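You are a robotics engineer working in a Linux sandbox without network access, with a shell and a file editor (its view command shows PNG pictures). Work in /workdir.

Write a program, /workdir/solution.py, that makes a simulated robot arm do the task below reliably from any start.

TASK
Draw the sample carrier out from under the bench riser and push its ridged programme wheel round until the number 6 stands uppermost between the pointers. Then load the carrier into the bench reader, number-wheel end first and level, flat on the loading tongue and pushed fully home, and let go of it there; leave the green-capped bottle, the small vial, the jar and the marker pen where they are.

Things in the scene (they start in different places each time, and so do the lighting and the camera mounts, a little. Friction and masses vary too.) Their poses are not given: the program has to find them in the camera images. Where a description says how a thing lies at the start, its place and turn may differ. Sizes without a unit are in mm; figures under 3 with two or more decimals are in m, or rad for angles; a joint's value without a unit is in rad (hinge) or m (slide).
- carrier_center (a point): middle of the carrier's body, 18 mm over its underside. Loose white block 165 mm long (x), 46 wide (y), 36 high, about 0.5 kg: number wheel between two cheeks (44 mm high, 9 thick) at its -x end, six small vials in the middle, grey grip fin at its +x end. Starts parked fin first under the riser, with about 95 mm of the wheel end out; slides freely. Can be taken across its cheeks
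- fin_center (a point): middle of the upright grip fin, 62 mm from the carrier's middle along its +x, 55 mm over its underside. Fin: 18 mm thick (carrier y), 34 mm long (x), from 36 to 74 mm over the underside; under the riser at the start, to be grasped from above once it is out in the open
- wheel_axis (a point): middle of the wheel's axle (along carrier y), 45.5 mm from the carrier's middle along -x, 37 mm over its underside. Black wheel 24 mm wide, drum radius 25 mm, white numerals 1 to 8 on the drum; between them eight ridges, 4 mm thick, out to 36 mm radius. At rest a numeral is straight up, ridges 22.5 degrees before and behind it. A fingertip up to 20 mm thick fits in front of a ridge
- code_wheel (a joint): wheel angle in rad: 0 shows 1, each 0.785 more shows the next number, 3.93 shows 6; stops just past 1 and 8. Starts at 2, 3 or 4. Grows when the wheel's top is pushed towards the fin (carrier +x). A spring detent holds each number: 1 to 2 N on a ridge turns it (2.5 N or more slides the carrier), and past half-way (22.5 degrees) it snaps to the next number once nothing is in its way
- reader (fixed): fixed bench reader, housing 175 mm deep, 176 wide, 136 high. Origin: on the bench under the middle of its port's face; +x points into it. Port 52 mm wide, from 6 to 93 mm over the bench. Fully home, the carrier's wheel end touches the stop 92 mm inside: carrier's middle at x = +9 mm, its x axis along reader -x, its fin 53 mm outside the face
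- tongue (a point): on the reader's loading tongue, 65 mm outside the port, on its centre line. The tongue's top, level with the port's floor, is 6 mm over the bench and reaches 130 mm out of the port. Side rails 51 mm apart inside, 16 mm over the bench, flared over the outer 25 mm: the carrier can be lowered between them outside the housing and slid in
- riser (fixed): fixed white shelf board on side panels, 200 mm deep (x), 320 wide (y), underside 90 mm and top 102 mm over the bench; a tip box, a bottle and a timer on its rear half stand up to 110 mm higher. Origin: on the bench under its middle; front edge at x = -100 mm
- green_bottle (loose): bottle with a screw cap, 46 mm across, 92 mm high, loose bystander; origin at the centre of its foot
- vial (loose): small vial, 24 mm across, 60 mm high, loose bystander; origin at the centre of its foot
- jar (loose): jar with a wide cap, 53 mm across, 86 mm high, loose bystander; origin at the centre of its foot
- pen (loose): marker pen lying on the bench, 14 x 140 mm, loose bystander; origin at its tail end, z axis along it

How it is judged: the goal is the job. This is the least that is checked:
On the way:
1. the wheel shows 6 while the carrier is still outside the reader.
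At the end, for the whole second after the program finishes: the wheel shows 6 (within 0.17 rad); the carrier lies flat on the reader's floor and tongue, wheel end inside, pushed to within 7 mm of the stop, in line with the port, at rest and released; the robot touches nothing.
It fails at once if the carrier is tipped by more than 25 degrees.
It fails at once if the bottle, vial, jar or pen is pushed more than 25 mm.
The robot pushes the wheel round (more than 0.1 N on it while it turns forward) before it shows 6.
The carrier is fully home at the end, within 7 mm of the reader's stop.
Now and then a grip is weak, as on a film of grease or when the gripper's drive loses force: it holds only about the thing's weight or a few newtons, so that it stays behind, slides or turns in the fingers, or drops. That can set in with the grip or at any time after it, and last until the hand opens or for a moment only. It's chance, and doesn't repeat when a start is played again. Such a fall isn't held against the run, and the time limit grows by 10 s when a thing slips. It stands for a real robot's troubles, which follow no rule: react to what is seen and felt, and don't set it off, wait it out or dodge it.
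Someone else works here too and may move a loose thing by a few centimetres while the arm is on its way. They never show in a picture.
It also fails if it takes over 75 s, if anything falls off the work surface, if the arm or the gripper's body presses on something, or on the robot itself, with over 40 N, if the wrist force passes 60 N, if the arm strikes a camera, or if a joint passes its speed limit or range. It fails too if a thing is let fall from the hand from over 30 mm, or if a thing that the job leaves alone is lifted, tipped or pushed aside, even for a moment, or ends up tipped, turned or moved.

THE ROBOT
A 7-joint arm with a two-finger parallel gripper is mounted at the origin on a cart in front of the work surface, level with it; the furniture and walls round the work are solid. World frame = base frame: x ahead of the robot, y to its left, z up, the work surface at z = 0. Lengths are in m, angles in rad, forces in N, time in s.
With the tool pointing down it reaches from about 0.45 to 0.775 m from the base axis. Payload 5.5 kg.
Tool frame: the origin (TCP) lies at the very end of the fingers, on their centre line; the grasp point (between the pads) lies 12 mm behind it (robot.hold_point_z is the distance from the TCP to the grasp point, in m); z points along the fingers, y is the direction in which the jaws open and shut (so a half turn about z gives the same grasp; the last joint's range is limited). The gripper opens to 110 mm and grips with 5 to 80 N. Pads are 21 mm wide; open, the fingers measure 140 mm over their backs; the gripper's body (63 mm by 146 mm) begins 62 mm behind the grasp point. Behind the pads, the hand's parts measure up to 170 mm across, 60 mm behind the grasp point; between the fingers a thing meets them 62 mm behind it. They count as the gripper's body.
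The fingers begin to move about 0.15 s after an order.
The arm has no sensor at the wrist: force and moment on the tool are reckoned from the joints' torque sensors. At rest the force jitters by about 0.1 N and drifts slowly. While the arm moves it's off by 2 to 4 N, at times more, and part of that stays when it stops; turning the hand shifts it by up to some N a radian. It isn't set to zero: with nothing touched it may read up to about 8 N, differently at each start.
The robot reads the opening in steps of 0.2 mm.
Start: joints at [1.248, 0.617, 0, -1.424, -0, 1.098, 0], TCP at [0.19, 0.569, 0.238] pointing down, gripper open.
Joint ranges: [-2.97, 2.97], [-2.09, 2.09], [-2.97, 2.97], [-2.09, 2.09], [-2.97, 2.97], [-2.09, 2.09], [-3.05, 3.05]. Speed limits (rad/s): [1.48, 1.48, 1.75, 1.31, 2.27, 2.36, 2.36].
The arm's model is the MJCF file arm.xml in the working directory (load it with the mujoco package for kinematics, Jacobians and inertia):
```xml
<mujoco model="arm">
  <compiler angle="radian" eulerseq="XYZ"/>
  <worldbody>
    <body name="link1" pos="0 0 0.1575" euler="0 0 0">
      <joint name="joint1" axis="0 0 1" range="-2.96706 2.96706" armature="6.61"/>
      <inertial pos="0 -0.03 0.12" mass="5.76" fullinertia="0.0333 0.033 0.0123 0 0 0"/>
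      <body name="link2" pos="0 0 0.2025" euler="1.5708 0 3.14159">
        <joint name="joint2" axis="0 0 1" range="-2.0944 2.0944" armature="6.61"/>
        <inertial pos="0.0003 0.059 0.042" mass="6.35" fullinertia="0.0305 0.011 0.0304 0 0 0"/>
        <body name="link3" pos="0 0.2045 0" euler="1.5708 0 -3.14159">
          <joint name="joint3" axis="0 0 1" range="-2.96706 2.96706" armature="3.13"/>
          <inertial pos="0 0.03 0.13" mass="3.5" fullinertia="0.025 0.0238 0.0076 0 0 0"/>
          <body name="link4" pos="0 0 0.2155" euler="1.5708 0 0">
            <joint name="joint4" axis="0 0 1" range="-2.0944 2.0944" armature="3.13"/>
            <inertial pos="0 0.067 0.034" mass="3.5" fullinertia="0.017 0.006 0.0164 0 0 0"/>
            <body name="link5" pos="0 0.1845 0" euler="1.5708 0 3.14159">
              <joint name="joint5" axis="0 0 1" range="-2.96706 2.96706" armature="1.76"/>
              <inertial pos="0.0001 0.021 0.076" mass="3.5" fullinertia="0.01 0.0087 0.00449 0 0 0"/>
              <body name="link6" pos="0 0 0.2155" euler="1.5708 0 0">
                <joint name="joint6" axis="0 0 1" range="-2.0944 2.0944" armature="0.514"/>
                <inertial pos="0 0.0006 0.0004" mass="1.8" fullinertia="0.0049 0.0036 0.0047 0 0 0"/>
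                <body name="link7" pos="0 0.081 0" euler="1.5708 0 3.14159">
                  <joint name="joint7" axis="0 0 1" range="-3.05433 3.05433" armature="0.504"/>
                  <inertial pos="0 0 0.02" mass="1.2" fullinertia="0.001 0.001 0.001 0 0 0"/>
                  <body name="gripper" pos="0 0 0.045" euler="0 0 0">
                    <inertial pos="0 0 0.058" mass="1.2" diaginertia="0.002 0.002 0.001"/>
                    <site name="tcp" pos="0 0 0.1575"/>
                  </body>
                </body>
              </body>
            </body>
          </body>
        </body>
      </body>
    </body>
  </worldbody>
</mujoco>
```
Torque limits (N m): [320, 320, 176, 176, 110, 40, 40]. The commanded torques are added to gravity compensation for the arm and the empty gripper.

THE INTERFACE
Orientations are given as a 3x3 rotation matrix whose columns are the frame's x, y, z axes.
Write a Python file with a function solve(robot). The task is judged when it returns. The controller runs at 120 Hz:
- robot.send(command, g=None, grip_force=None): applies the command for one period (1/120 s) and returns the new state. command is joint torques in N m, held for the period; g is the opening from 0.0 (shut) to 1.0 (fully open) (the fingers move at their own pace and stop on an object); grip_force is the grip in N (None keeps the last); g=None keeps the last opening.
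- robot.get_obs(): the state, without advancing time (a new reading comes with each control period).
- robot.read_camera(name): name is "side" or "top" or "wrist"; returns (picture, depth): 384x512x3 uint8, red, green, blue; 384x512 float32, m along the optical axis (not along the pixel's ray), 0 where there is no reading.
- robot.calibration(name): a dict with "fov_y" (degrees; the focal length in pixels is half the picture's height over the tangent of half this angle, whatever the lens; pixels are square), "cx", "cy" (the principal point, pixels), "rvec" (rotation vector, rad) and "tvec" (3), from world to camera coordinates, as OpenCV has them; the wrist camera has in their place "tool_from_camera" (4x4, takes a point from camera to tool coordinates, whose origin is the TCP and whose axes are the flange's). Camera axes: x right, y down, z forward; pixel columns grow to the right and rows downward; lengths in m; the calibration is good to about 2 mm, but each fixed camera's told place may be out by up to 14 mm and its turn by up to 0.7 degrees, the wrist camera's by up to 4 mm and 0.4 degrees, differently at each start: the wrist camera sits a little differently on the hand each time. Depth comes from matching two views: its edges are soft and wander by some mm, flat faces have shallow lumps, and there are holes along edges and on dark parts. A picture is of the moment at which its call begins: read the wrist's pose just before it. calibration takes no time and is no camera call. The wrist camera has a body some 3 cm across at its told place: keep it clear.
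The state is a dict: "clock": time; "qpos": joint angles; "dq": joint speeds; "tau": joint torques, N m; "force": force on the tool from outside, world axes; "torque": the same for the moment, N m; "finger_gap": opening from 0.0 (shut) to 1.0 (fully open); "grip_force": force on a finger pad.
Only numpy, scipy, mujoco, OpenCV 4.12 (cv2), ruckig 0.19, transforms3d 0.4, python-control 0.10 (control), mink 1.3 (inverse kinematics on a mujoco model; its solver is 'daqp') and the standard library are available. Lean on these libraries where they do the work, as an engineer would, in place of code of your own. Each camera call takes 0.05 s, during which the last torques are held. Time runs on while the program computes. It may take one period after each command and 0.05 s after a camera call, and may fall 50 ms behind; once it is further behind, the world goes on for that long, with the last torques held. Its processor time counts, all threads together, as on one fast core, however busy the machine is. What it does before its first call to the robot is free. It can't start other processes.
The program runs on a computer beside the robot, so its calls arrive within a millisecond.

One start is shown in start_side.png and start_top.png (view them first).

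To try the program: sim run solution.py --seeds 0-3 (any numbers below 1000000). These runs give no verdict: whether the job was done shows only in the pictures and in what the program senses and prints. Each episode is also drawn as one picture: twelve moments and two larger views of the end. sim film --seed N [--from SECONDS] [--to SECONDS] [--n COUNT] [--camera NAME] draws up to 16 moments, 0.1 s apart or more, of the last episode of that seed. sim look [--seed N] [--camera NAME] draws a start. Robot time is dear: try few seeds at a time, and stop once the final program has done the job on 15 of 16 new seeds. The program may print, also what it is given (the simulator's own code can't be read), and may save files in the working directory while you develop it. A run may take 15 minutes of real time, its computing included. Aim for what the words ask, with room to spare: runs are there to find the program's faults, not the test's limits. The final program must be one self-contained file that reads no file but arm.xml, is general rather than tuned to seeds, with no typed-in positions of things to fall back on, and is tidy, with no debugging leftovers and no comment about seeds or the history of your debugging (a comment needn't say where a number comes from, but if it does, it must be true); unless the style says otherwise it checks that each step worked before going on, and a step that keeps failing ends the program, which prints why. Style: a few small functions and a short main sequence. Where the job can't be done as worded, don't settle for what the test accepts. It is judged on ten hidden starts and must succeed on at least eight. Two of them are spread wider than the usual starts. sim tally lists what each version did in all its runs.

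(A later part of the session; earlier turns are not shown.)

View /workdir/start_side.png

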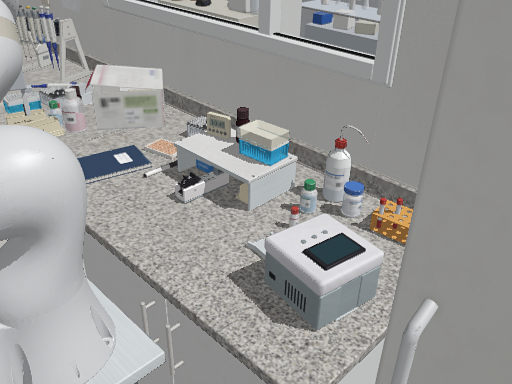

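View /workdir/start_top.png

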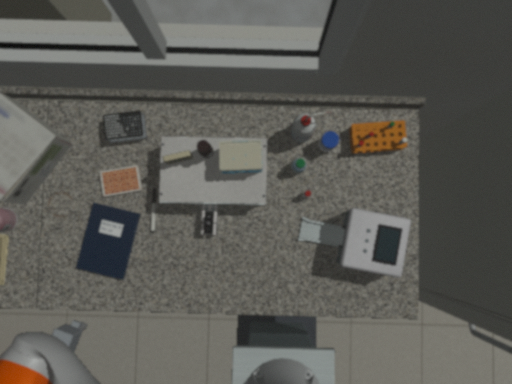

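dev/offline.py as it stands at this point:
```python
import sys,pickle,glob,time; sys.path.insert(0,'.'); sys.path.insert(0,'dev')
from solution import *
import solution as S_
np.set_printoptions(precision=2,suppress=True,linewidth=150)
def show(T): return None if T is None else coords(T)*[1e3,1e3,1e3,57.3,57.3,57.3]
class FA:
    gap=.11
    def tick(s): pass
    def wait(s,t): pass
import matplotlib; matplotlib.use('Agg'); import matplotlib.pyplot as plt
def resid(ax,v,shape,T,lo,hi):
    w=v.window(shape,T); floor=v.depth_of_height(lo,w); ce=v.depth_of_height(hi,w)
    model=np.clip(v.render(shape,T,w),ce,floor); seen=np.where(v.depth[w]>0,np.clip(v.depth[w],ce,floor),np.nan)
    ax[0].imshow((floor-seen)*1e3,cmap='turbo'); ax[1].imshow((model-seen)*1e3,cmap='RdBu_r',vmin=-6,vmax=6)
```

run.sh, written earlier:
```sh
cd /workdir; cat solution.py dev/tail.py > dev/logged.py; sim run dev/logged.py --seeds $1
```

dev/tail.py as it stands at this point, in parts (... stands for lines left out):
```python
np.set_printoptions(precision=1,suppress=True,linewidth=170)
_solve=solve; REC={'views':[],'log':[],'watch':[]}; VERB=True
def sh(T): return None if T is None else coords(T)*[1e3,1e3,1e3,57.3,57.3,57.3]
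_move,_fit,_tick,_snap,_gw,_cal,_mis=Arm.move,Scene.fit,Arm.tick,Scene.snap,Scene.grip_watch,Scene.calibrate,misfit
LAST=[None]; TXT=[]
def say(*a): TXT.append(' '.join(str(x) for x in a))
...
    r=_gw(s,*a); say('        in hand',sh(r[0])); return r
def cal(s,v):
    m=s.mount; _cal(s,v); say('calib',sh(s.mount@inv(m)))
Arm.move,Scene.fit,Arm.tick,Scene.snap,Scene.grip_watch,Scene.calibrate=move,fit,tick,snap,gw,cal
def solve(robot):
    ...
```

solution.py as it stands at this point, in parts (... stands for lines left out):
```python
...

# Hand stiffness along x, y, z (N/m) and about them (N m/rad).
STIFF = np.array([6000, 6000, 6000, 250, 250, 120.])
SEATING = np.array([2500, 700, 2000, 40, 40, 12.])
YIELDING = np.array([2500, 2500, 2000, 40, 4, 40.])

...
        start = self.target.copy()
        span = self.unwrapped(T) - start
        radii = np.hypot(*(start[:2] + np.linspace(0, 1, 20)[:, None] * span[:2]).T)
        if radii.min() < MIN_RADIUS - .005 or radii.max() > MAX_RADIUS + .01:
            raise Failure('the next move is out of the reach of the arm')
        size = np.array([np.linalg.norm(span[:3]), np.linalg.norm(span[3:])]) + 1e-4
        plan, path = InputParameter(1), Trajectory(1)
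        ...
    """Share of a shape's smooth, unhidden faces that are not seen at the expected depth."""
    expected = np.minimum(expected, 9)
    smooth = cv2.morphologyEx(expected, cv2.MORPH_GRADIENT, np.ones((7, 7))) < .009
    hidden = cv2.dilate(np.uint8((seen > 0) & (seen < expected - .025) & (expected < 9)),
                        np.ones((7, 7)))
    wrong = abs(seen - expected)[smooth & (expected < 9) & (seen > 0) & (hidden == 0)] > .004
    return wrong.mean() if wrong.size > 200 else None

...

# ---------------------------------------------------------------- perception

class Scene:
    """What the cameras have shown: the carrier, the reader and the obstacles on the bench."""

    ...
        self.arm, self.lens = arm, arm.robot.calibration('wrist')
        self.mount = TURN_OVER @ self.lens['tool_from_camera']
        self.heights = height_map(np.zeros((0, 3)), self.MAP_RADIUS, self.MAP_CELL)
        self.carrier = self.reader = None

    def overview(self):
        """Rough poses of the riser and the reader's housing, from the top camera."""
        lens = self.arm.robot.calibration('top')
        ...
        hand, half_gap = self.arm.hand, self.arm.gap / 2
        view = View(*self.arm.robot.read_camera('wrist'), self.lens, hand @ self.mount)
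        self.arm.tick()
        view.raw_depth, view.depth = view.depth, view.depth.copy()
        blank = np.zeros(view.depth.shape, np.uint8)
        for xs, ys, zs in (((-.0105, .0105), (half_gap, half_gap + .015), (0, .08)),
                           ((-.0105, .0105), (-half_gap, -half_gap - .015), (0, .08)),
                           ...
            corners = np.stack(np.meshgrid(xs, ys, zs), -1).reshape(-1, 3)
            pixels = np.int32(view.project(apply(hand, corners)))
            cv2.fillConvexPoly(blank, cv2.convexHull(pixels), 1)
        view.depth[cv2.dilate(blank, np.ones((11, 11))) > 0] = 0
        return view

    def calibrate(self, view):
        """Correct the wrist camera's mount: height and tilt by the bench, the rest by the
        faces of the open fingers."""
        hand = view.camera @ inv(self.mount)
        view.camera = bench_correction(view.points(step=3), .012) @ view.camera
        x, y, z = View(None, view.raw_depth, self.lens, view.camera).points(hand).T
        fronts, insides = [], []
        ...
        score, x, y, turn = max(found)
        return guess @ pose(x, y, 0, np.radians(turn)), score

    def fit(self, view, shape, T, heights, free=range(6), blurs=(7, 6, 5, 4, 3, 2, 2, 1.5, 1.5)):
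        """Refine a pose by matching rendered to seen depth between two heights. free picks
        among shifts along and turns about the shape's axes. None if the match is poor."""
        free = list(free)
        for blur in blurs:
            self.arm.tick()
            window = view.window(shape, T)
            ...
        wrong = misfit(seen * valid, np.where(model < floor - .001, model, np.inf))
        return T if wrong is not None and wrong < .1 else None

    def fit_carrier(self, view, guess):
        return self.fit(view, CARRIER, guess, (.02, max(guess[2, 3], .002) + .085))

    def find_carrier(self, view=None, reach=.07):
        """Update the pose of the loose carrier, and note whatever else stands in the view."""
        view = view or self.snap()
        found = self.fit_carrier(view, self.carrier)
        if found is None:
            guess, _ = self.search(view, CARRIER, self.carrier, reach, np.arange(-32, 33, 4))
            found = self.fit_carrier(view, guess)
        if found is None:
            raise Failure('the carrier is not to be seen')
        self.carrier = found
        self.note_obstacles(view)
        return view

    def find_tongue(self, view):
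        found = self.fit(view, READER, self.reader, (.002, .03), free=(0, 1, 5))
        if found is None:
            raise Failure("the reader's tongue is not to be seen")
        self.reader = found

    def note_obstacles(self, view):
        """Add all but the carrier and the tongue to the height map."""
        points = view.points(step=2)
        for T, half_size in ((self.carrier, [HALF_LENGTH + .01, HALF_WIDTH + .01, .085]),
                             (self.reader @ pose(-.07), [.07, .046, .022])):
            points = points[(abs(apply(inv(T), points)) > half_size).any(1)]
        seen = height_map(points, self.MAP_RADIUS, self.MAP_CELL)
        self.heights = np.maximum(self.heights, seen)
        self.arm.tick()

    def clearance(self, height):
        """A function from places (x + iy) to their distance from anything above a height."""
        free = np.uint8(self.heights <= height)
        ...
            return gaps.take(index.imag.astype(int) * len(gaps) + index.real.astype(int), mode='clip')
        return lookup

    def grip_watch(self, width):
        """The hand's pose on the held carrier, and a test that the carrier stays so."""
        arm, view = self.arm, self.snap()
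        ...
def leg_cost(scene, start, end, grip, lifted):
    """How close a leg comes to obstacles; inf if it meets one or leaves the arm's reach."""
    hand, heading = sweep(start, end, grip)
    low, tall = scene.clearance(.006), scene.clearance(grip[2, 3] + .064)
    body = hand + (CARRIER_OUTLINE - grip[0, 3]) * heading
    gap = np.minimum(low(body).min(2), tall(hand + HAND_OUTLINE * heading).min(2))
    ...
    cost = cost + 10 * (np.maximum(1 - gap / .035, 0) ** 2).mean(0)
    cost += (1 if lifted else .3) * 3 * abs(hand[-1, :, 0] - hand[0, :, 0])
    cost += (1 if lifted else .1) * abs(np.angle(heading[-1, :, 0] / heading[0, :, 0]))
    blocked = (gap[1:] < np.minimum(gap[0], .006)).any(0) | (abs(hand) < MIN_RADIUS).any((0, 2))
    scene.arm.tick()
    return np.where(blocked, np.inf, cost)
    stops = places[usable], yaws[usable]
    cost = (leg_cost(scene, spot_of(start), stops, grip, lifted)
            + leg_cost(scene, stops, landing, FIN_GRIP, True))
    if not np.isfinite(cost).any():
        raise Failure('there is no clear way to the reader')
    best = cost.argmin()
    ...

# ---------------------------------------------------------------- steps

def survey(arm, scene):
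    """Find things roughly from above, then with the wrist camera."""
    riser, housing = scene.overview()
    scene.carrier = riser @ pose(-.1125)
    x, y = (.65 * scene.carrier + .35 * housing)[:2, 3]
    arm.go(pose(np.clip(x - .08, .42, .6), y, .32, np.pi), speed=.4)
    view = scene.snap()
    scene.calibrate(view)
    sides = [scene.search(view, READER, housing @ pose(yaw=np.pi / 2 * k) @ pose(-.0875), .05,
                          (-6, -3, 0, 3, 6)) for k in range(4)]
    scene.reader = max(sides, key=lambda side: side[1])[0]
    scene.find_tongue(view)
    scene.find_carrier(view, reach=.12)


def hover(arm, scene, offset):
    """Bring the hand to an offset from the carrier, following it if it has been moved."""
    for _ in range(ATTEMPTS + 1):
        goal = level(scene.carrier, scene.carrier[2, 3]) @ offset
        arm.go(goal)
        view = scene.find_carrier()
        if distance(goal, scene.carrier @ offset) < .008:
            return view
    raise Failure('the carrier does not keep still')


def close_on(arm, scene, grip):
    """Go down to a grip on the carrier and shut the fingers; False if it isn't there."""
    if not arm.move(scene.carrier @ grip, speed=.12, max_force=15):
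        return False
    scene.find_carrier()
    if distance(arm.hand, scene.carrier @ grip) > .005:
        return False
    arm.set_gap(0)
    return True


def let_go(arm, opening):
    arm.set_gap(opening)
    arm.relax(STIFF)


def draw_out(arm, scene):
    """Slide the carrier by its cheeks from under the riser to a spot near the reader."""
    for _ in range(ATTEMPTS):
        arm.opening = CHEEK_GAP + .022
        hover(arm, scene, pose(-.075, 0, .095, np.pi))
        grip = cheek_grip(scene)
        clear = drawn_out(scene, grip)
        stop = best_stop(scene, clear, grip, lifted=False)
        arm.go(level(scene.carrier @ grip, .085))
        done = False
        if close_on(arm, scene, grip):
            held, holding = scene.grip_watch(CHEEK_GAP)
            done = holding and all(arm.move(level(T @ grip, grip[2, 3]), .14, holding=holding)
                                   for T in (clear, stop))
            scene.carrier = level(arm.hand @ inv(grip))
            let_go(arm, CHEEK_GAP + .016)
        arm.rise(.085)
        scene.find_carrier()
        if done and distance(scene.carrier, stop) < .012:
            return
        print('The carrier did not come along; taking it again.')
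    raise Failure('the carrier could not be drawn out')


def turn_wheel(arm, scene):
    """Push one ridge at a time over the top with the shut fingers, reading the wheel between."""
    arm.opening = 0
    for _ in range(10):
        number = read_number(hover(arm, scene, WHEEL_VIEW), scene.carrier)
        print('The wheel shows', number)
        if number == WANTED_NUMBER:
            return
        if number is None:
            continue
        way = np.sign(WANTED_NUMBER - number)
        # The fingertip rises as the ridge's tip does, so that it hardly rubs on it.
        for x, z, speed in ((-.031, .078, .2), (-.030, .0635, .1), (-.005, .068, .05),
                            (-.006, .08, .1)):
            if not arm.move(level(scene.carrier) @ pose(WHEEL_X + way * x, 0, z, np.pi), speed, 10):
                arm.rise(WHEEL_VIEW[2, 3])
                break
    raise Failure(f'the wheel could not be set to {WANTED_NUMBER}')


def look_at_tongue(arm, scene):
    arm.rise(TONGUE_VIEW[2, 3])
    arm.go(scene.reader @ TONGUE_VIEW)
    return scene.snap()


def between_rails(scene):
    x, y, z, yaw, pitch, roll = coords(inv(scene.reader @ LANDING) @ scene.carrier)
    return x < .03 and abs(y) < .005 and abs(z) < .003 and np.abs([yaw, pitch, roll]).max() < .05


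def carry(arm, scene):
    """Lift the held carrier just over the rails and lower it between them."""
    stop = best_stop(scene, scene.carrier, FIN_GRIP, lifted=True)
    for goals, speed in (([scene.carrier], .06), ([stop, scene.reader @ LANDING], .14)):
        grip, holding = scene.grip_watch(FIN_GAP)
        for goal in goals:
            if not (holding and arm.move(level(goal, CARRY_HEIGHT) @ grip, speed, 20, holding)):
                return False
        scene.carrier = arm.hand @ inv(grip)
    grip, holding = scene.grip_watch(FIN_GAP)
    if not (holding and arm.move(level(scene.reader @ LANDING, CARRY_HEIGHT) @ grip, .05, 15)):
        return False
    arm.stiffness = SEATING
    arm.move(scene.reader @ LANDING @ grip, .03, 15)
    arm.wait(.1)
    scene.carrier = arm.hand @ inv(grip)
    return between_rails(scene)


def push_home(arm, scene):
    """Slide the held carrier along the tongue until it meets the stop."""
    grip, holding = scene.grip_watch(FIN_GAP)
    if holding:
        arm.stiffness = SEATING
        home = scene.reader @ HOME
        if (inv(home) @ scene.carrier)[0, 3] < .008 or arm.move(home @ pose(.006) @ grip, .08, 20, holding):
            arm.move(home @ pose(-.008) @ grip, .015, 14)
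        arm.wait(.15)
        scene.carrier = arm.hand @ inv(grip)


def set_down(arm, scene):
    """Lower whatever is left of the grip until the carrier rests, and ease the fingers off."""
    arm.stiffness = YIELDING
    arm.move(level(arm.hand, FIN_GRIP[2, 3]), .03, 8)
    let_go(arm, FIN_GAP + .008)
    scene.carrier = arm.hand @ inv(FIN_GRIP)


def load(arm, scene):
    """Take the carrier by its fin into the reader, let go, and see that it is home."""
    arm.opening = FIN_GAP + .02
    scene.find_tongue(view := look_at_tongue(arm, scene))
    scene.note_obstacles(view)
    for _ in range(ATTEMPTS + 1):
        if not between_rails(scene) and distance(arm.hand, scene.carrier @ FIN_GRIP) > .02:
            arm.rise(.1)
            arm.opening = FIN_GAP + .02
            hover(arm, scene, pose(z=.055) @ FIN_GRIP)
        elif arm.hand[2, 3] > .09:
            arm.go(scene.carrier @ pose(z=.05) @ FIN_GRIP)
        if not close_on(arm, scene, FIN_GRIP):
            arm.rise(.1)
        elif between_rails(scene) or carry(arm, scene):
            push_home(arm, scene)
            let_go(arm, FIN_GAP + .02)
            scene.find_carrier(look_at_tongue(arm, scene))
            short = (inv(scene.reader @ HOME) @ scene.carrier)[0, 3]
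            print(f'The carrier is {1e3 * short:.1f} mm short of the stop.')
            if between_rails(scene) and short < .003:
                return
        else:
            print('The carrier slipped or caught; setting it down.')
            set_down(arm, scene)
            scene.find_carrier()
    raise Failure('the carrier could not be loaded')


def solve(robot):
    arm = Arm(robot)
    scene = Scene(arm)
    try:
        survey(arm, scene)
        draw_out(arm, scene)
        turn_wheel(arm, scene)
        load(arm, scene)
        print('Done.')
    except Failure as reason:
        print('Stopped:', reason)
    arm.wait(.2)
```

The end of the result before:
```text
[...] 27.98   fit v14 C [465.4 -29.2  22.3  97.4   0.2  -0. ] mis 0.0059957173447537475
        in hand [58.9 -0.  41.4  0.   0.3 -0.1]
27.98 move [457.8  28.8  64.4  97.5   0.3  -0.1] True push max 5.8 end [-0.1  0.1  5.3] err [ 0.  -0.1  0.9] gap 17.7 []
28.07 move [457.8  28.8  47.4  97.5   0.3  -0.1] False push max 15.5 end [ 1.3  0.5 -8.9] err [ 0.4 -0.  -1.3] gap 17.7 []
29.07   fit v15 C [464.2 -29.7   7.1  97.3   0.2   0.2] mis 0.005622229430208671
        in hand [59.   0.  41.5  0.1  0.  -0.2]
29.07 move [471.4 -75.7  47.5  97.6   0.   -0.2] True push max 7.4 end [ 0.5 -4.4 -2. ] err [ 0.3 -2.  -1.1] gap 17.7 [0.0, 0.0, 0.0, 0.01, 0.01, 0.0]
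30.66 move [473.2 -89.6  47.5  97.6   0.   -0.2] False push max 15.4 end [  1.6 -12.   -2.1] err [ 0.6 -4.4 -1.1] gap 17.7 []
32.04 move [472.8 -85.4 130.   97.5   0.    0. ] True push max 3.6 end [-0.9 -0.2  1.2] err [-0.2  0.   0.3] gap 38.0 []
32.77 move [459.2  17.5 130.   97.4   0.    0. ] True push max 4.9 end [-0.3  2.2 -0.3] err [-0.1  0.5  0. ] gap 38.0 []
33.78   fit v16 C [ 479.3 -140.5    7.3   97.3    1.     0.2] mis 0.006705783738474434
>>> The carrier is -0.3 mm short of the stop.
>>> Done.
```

View /workdir/pics/film_3_0.png

```bash
cd /workdir; cat > dev/views.py <<'E'
from offline import *
f=sys.argv[1] if len(sys.argv)>1 else sorted(glob.glob('data/run*.pkl'))[-1]
R=pickle.load(open(f,'rb')); ims=[]
for i,v in enumerate(R['views']):
    im=v[0][:320,:,::-1].copy(); cv2.putText(im,'%d t=%.1f'%(i,v[5]),(5,20),0,.6,(0,0,255),2); ims.append(im)
while len(ims)%4: ims.append(ims[0]*0)
cv2.imwrite('m.png',np.vstack([np.hstack(ims[i:i+4]) for i in range(0,len(ims),4)]))
L=np.array(R['log']); fig,ax=plt.subplots(1,2,figsize=(22,10))
ax[0].imshow(R['heights'],extent=[-1,1,-1,1],origin='lower',vmax=.1,cmap='turbo'); ax[0].plot(L[:,1],L[:,2],'w'); ax[0].axis([.2,.9,-.45,.55])
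ax[1].plot(L[:,0],L[:,7:10]); ax[1].plot(L[:,0],L[:,10:13]+30); plt.tight_layout(); plt.savefig('m2.png',dpi=85)
E
python dev/views.py
```

View /workdir/m.png

View /workdir/m2.png

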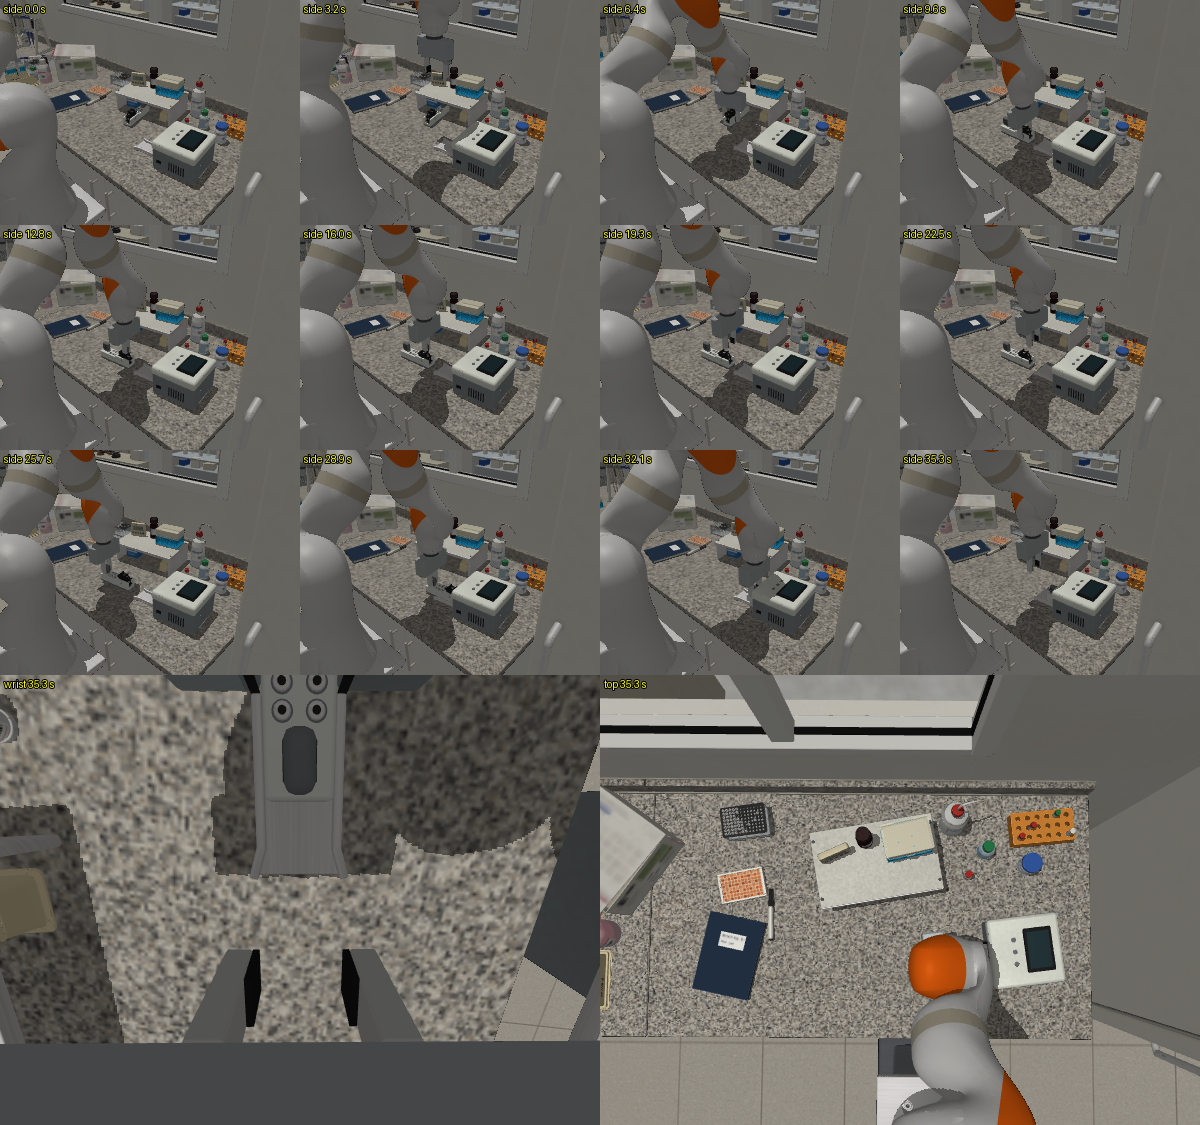

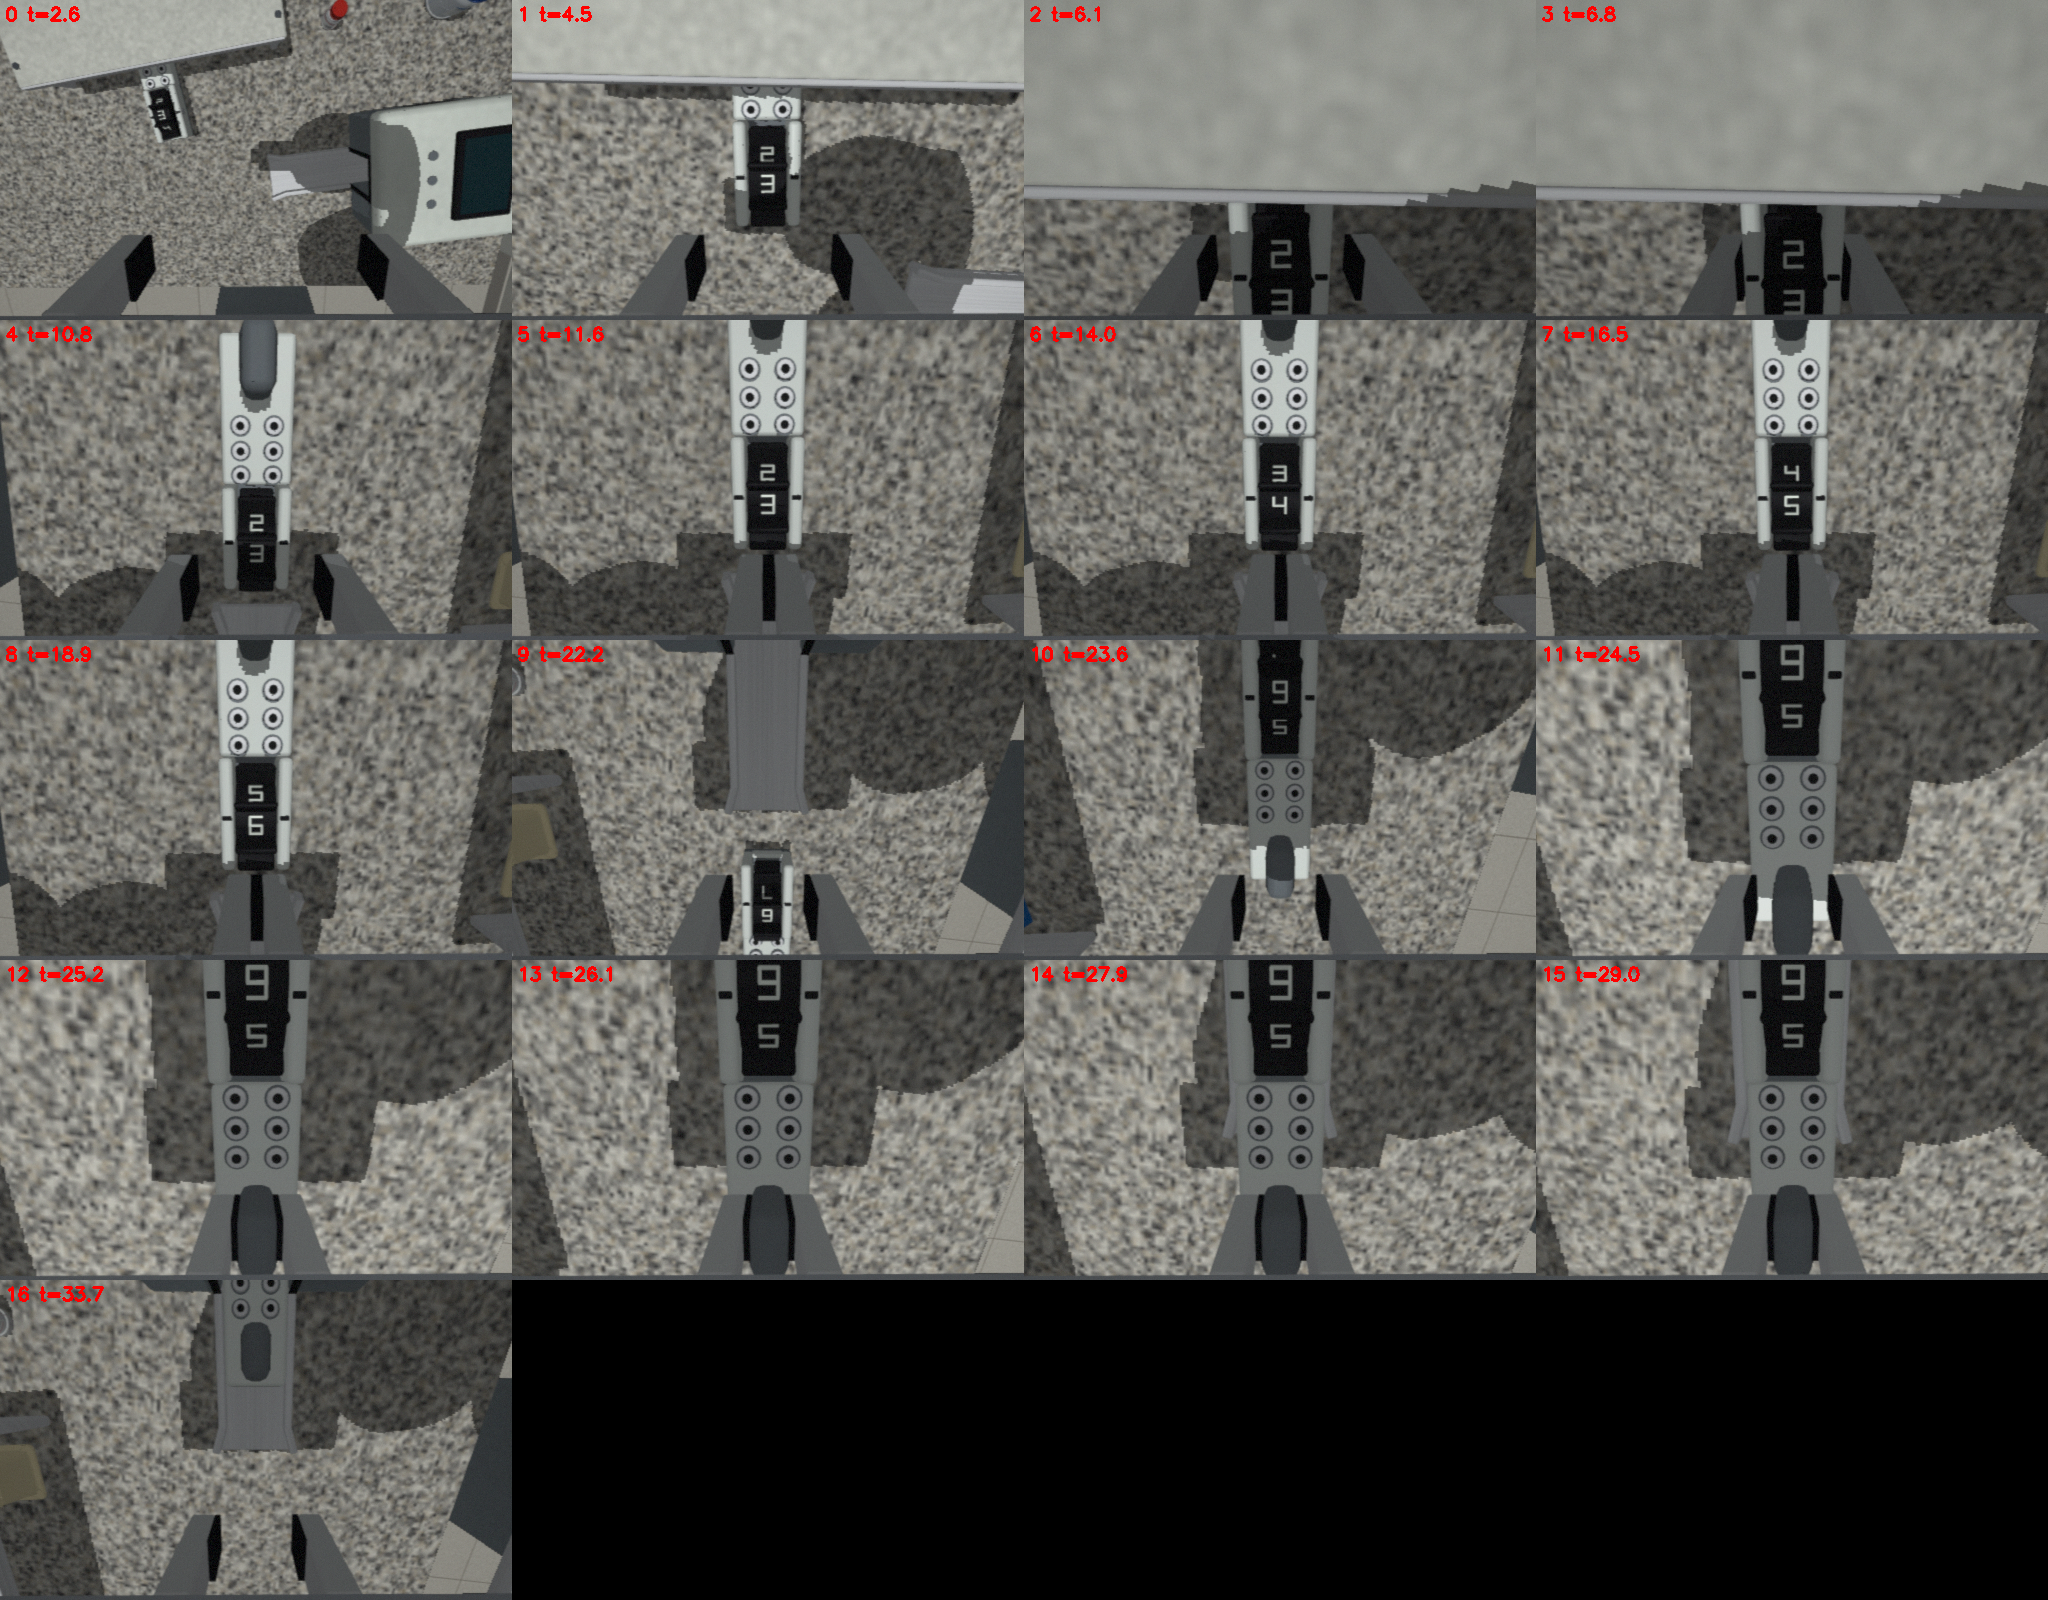

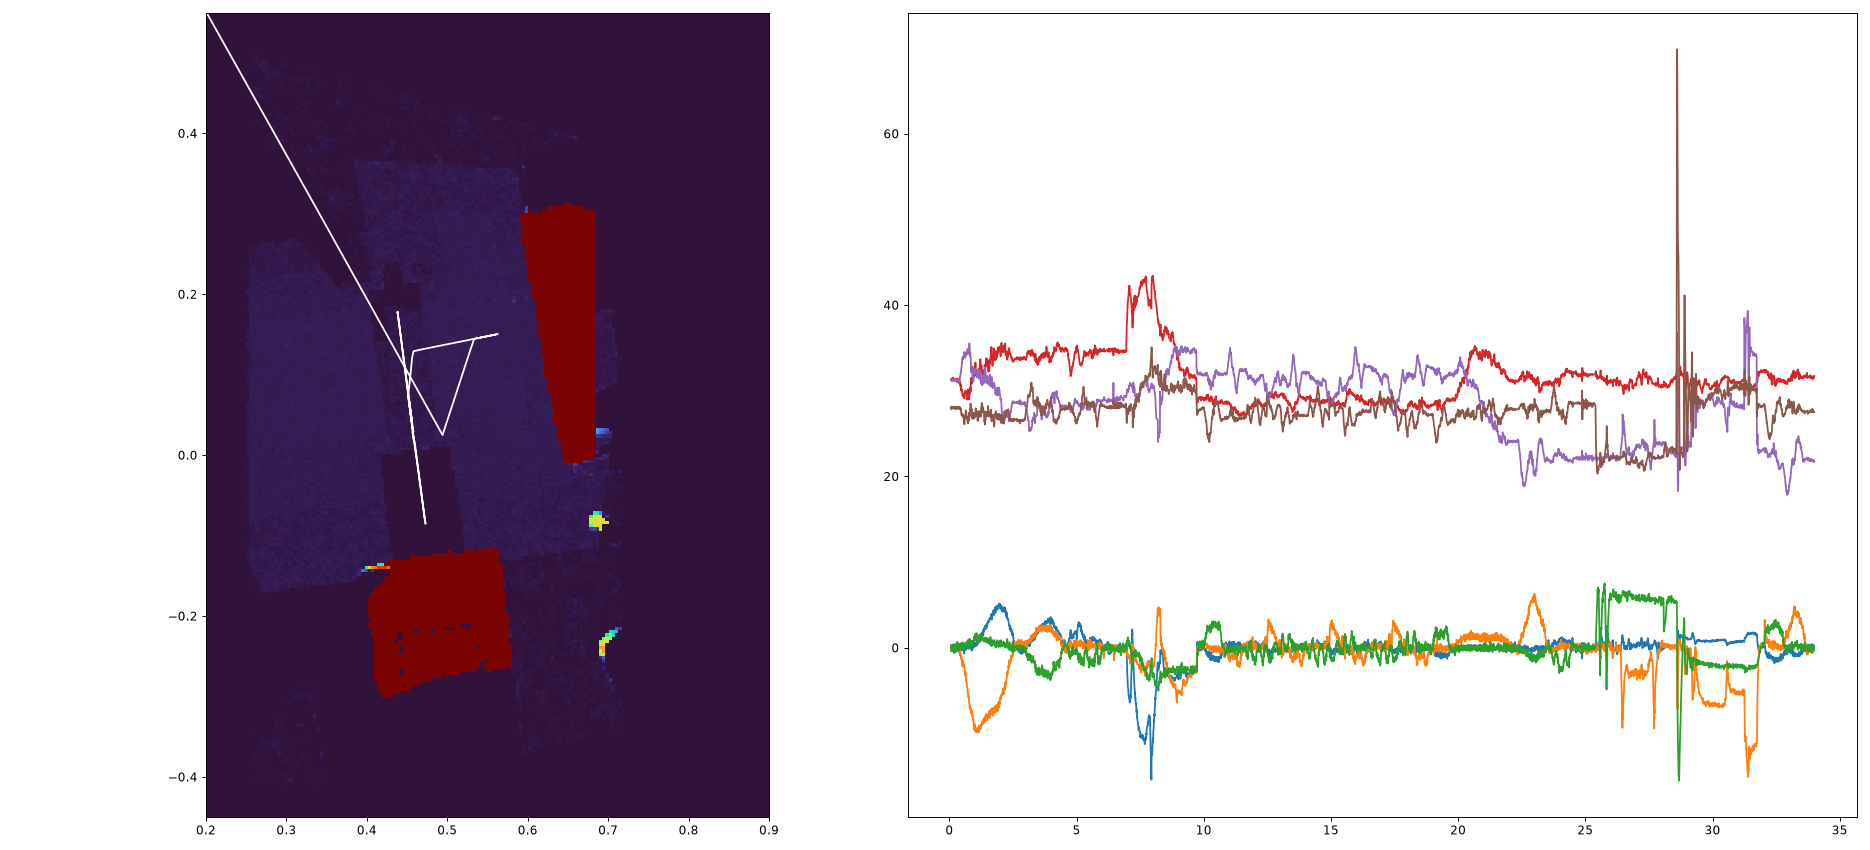

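```bash
cd /workdir; python - <<'E'
s=open('solution.py').read()
def rep(a,b,n=1):
    global s
    assert s.count(a)>=1,a
    s=s.replace(a,b)
def between(a,b,new):
    global s
    i=s.index(a); j=s.index(b,i); s=s[:i]+new+s[j:]
rep("SEATING = np","SLIDING = np.array([4000, 4000, 800, 25, 25, 120.])\nSEATING = np")
rep('''        if radii.min() < MIN_RADIUS - .005 or radii.max() > MAX_RADIUS + .01:
''','''        last_joint = np.arctan2(T[1, 3], T[0, 3]) - (start + span)[3] - np.pi
        if radii.min() < MIN_RADIUS - .005 or radii.max() > MAX_RADIUS or abs(last_joint) > 3.01:
''')
rep("(seen < expected - .025)","(seen < expected - .02)")
rep("(hidden == 0)] > .004","(hidden == 0)] > .003")
rep('''        self.carrier = self.reader = None
''','''        self.carrier = self.reader = None
        self.may_tilt = False
''')
rep('''        view.depth[cv2.dilate(blank, np.ones((11, 11))) > 0] = 0
''','''        view.depth[cv2.dilate(blank, np.ones((11, 11))) > 0] = 0
        z = view.points(step=6)[:, 2]
        if (abs(z) < .003).sum() > 300:
            view.camera[2, 3] -= np.median(z[abs(z) < .003])
''')
rep('''        hand = view.camera @ inv(self.mount)
        view.camera = bench''','''        hand = view.hand
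        view.camera = bench''')
rep('''        view.raw_depth, view.depth = view.depth, view.depth.copy()
''','''        view.hand, view.raw_depth, view.depth = hand, view.depth, view.depth.copy()
''')
between("    def fit_carrier","    def find_tongue",'''    def fit_carrier(self, view, guess):
        heights = .02, max(guess[2, 3], 0) + .086
        if self.may_tilt:
            return self.fit(view, CARRIER, guess, heights)
        return self.fit(view, CARRIER, level(guess), heights, IN_PLANE)

    def find_carrier(self):
        """Update the pose of the loose carrier, from higher up if need be; returns the view."""
        for height, reach in ((0, .06), (.16, .08), (.28, .12)):
            self.arm.rise(height)
            view = self.snap()
            found = self.fit_carrier(view, self.carrier)
            if found is None:
                guess = level(self.carrier)
                guess, _ = self.search(view, CARRIER, guess, reach, np.arange(-32, 33, 4))
                found = self.fit_carrier(view, guess)
            if found is not None:
                self.carrier = found
                self.note_obstacles(view)
                return view
        raise Failure('the carrier is not to be seen')

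''')
rep("free=(0, 1, 5))","IN_PLANE)")
rep("    def fit(self, view, shape, T, heights, free=range(6), blurs=(7, 6, 5, 4, 3, 2, 2, 1.5, 1.5)):","    def fit(self, view, shape, T, heights, free=range(6)):")
rep("for blur in blurs:","for blur in (7, 6, 5, 4, 3, 2, 2, 1.5, 1.5):")
rep("class Scene:","IN_PLANE = 0, 1, 5\n\n\nclass Scene:")
between("    def note_obstacles","    def clearance",'''    def note_obstacles(self, view):
        """Add all but the tongue and the carrier to the height map."""
        points = view.points(step=2)
        for T, half_size in ((self.reader @ pose(-.07), [.07, .046, .022]),
                             (self.carrier, [HALF_LENGTH + .01, HALF_WIDTH + .01, .085])):
            points = points[(abs(apply(inv(T), points)) > half_size).any(1)]
        self.heights = np.maximum(self.heights, height_map(points, self.MAP_RADIUS, self.MAP_CELL))
        self.arm.tick()

''')
between("    def grip_watch","\n\n# ------",'''    def watch(self, view, width):
        """A test, for use under way, that the carrier sits in the hand as it does in view."""
        arm, window = self.arm, view.window(CARRIER, self.carrier)
        before = cv2.medianBlur(view.depth[window], 5)
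        before[abs(before - view.render(CARRIER, self.carrier, window)) > .008] = np.inf
        due = arm.obs['clock'] + .2

        def holding():
            nonlocal due
            if abs(arm.gap - width) > .003:
                return False
            if arm.obs['clock'] < due:
                return True
            due = arm.obs['clock'] + .22
            return (misfit(arm.robot.read_camera('wrist')[1][window], before) or 0) < .06
        return holding

    def fin_grip(self):
        """The hand's pose on the held carrier and a watch on it; Nones if it has slipped."""
        view = self.snap()
        found = self.fit_carrier(view, view.hand @ inv(FIN_GRIP))
        if found is None:
            return None, None
        self.carrier, grip = found, inv(found) @ view.hand
        if distance(grip, FIN_GRIP) > .008 or abs(coords(grip)[3:]).max() > .06:
            return None, None
        return grip, self.watch(view, FIN_GAP)
''')
rep("grip[2, 3] + .064","grip[2, 3] + .068")
rep("np.minimum(gap[0], .006)","np.minimum(gap[0], .004)")
rep('''    if not np.isfinite(cost).any():''','''    cost += 4 * np.maximum(.47 - np.minimum(abs(fin), abs(wheel))[usable], 0)
    if not np.isfinite(cost).any():''')
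between("def survey","def solve",'''def survey(arm, scene):
    """Find things roughly with the top camera, then more closely with the wrist camera."""
    riser, housing = scene.overview()
    scene.carrier = riser @ pose(-.1125)
    x, y = (.65 * scene.carrier + .35 * housing)[:2, 3]
    arm.go(pose(np.clip(x - .08, .45, .6), y, .36, np.pi), speed=.4)
    view = scene.snap()
    scene.calibrate(view)
    sides = [scene.search(view, READER, housing @ pose(yaw=np.pi / 2 * k) @ pose(-.0875), .05,
                          (-6, -3, 0, 3, 6)) for k in range(4)]
    scene.reader = max(sides, key=lambda side: side[1])[0]
    scene.find_tongue(view)
    scene.carrier, _ = scene.search(view, CARRIER, scene.carrier, .12, np.arange(-32, 33, 4))
    scene.find_carrier()


def hover(arm, scene, offset):
    """Bring the hand to an offset from the carrier, following it if it has been moved."""
    for _ in range(ATTEMPTS):
        arm.go(level(scene.carrier, scene.carrier[2, 3]) @ offset)
        view = scene.find_carrier()
        if distance(arm.hand, level(scene.carrier, scene.carrier[2, 3]) @ offset) < .008:
            return view
    raise Failure('the carrier does not keep still')


def close_on(arm, scene, grip, width):
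    """Go down to a grip on the carrier and shut the fingers; False if it isn't there."""
    if not arm.move(scene.carrier @ grip, .1, 15):
        return False
    if not between_rails(scene):
        scene.find_carrier()
    if distance(arm.hand, scene.carrier @ grip) > .005:
        return False
    arm.set_gap(0)
    return abs(arm.gap - width) < .003


def let_go(arm, opening):
    arm.relax(arm.stiffness)
    arm.set_gap(opening)
    arm.relax(STIFF)


def draw_out(arm, scene):
    """Slide the carrier by its cheeks from under the riser to a spot near the reader."""
    arm.opening = CHEEK_GAP + .022
    for _ in range(ATTEMPTS):
        hover(arm, scene, pose(-.06, 0, .085, np.pi))
        grip = cheek_grip(scene)
        clear = drawn_out(scene, grip)
        stop = best_stop(scene, clear, grip, lifted=False)
        arm.go(level(scene.carrier @ grip, .075))
        if close_on(arm, scene, grip, CHEEK_GAP):
            arm.stiffness = SLIDING
            holding = scene.watch(scene.snap(), CHEEK_GAP)
            if arm.move(clear @ grip, .12, 30, holding):
                arm.move(stop @ grip, .12, 30, holding)
            scene.carrier = level(arm.hand @ inv(grip))
        let_go(arm, CHEEK_GAP + .022)
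        arm.rise(.085)
        scene.find_carrier()
        if distance(scene.carrier, stop) < .01 and abs(coords(inv(stop) @ scene.carrier)[3]) < .1:
            return
        print('The carrier did not come along; taking it again.')
    raise Failure('the carrier could not be drawn out')


def turn_wheel(arm, scene):
    """Push one ridge at a time over the top with the shut fingers, reading the wheel between."""
    arm.opening = 0
    for _ in range(10):
        number = read_number(hover(arm, scene, WHEEL_VIEW), scene.carrier)
        print('The wheel shows', number or 'no clear number')
        if number == WANTED_NUMBER:
            return
        if number is None:
            continue
        way = np.sign(WANTED_NUMBER - number)
        # The fingertip rises as the ridge's tip does, so that it hardly rubs on it.
        for x, z, speed in ((-.031, .078, .2), (-.030, .0635, .1), (-.005, .068, .05),
                            (-.006, .08, .1)):
            if not arm.move(scene.carrier @ pose(WHEEL_X + way * x, 0, z, np.pi), speed, 10):
                arm.rise(WHEEL_VIEW[2, 3])
                break
    raise Failure(f'the wheel could not be set to {WANTED_NUMBER}')


def go_over_tongue(arm, scene):
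    arm.rise(TONGUE_VIEW[2, 3])
    arm.go(scene.reader @ TONGUE_VIEW)


def between_rails(scene):
    x, y, z, yaw, pitch, roll = coords(inv(scene.reader @ LANDING) @ scene.carrier)
    return x < .025 and abs(y) < .005 and abs(z) < .003 and np.abs([yaw, pitch, roll]).max() < .05


def take_fin(arm, scene):
    """Grip the fin, without leaving it if it is still between the fingers."""
    if distance(arm.hand, scene.carrier @ FIN_GRIP) > .015:
        above = pose(z=.063) @ FIN_GRIP
        arm.opening = FIN_GAP + .02
        arm.rise(above[2, 3])
        if between_rails(scene):
            arm.go(scene.carrier @ above)
        else:
            hover(arm, scene, above)
    return close_on(arm, scene, FIN_GRIP, FIN_GAP)


def carry(arm, scene):
    """Lift the held carrier just over the rails and lower it between them."""
    stop = best_stop(scene, scene.carrier, FIN_GRIP, lifted=True)
    landing = scene.reader @ LANDING
    for goals, speed in (([scene.carrier], .05), ([stop, landing], .12), ([landing], .05)):
        grip, holding = scene.fin_grip()
        for goal in goals:
            if not (holding and arm.move(level(goal, CARRY_HEIGHT) @ grip, speed, 22, holding)):
                return False
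    arm.stiffness = SEATING
    if arm.move(landing @ pose(z=.006) @ grip, .025, 15, holding):
        arm.move(landing @ grip, .01, 15)
    scene.carrier = arm.hand @ inv(grip)
    return between_rails(scene)


def push_home(arm, scene):
    """Slide the held carrier along the tongue until it meets the stop."""
    arm.stiffness = SEATING
    holding = scene.watch(scene.snap(), FIN_GAP)
    grip, home = inv(level(scene.carrier, HOME[2, 3])) @ arm.hand, scene.reader @ HOME
    if distance(home, scene.carrier) < .008 or arm.move(home @ pose(.005) @ grip, .07, 25, holding):
        arm.move(home @ pose(-.012) @ grip, .012, 17)
    scene.carrier = arm.hand @ inv(grip)


def set_down(arm, scene):
    """Lower a badly held carrier until it rests, and ease the fingers off the fin."""
    if abs(arm.gap - FIN_GAP) < .003:
        arm.stiffness = YIELDING
        arm.move(level(arm.hand, FIN_GRIP[2, 3]), .015, 12)
    let_go(arm, FIN_GAP + .008)
    scene.carrier = arm.hand @ inv(FIN_GRIP)


def load(arm, scene):
    """Take the carrier by its fin into the reader, let go, and see that it is home."""
    scene.may_tilt = True
    go_over_tongue(arm, scene)
    view = scene.snap()
    scene.find_tongue(view)
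    take = take_fin(arm, scene)
    scene.note_obstacles(view)
    for _ in range(ATTEMPTS + 1):
        if not take_fin(arm, scene):
            let_go(arm, FIN_GAP + .02)
            arm.rise(TONGUE_VIEW[2, 3])
        elif between_rails(scene) or carry(arm, scene):
            push_home(arm, scene)
            let_go(arm, FIN_GAP + .02)
            go_over_tongue(arm, scene)
        else:
            print('The carrier slipped or caught; setting it down.')
            set_down(arm, scene)
        scene.find_carrier()
        if between_rails(scene):
            short = (inv(scene.reader @ HOME) @ scene.carrier)[0, 3]
            print(f'The carrier is {1e3 * short:.1f} mm short of the stop.')
            if short < .003:
                return
    raise Failure('the carrier could not be loaded')


'''.replace('''    view = scene.snap()
    scene.find_tongue(view)
    take = take_fin(arm, scene)
    scene.note_obstacles(view)
''','''    view = scene.snap()
    scene.find_tongue(view)
    scene.note_obstacles(view)
'''))
rep('''        """Add all but the tongue and the carrier to the height map."""
        points = view.points(step=2)
        for T, half_size in ((self.reader @ pose(-.07), [.07, .046, .022]),
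                             (self.carrier, [HALF_LENGTH + .01, HALF_WIDTH + .01, .085])):
            points = points[(abs(apply(inv(T), points)) > half_size).any(1)]
        self.heights = np.maximum(self.heights, height_map(points, self.MAP_RADIUS, self.MAP_CELL))
''','''        """Add a view to the height map, and take the tongue and the carrier out of it."""
        self.heights = np.maximum(
            self.heights, height_map(view.points(step=2), self.MAP_RADIUS, self.MAP_CELL))
        for T, half_x, half_y, top in (
                (self.reader @ pose(-.07), .07, .046, .022),
                (self.carrier, HALF_LENGTH + .01, HALF_WIDTH + .01, self.carrier[2, 3] + .088)):
            corners = np.array([[-1, -1, 0], [1, -1, 0], [1, 1, 0], [-1, 1, 0]]) * [half_x, half_y, 0]
            cells = np.rint((apply(T, corners)[:, :2] + self.MAP_RADIUS) / self.MAP_CELL)
            inside = cv2.fillConvexPoly(np.zeros(self.heights.shape, np.uint8), np.int32(cells), 1)
            self.heights[(inside > 0) & (self.heights < top)] = 0
''')
open('solution.py','w').write(s)
t=open('dev/tail.py').read().replace('Scene.grip_watch','Scene.fin_grip')
open('dev/tail.py','w').write(t)
E
bash dev/run.sh 10-13
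```

```text
seed 10: ran (39.68 s, 0.32 s of it while the program computed)
  peaks (forces smoothed over 0.04 s; joint_speed as a share of its limit): {'wrist_N': 17.01, 'joint_speed': 0.67}
  printed:
    The wheel shows 2
    The wheel shows 3
    The wheel shows 4
    The wheel shows 5
    The wheel shows 6
    The carrier is -0.5 mm short of the stop.
    Done.
    data/run_2249359 t=38.4
seed 11: ran (40.88 s, 0.33 s of it while the program computed)
  peaks (forces smoothed over 0.04 s; joint_speed as a share of its limit): {'wrist_N': 17.13, 'joint_speed': 0.63}
  printed:
    The wheel shows 2
    The wheel shows 3
    The wheel shows 4
    The wheel shows 5
    The wheel shows 6
    The carrier is -0.9 mm short of the stop.
    Done.
    data/run_2249465 t=39.6
seed 12: ran (34.33 s, 0.31 s of it while the program computed)
  peaks (forces smoothed over 0.04 s; joint_speed as a share of its limit): {'wrist_N': 17.44, 'joint_speed': 0.66}
  printed:
    The wheel shows 4
    The wheel shows 5
    The wheel shows 6
    The carrier is -0.6 mm short of the stop.
    Done.
    data/run_2249300 t=33.0
seed 13: ran (6.73 s)
  peaks (forces smoothed over 0.04 s; joint_speed as a share of its limit): {'wrist_N': 2.4, 'joint_speed': 0.57}
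  printed:
    Stopped: there is no clear way to the reader
    data/run_2248889 t=5.4
seed 10 drawn, picture: /workdir/pics/film_7_10.png
seed 11 drawn, picture: /workdir/pics/film_7_11.png
seed 12 drawn, picture: /workdir/pics/film_7_12.png
seed 13 drawn, picture: /workdir/pics/film_7_13.png
4 run
```

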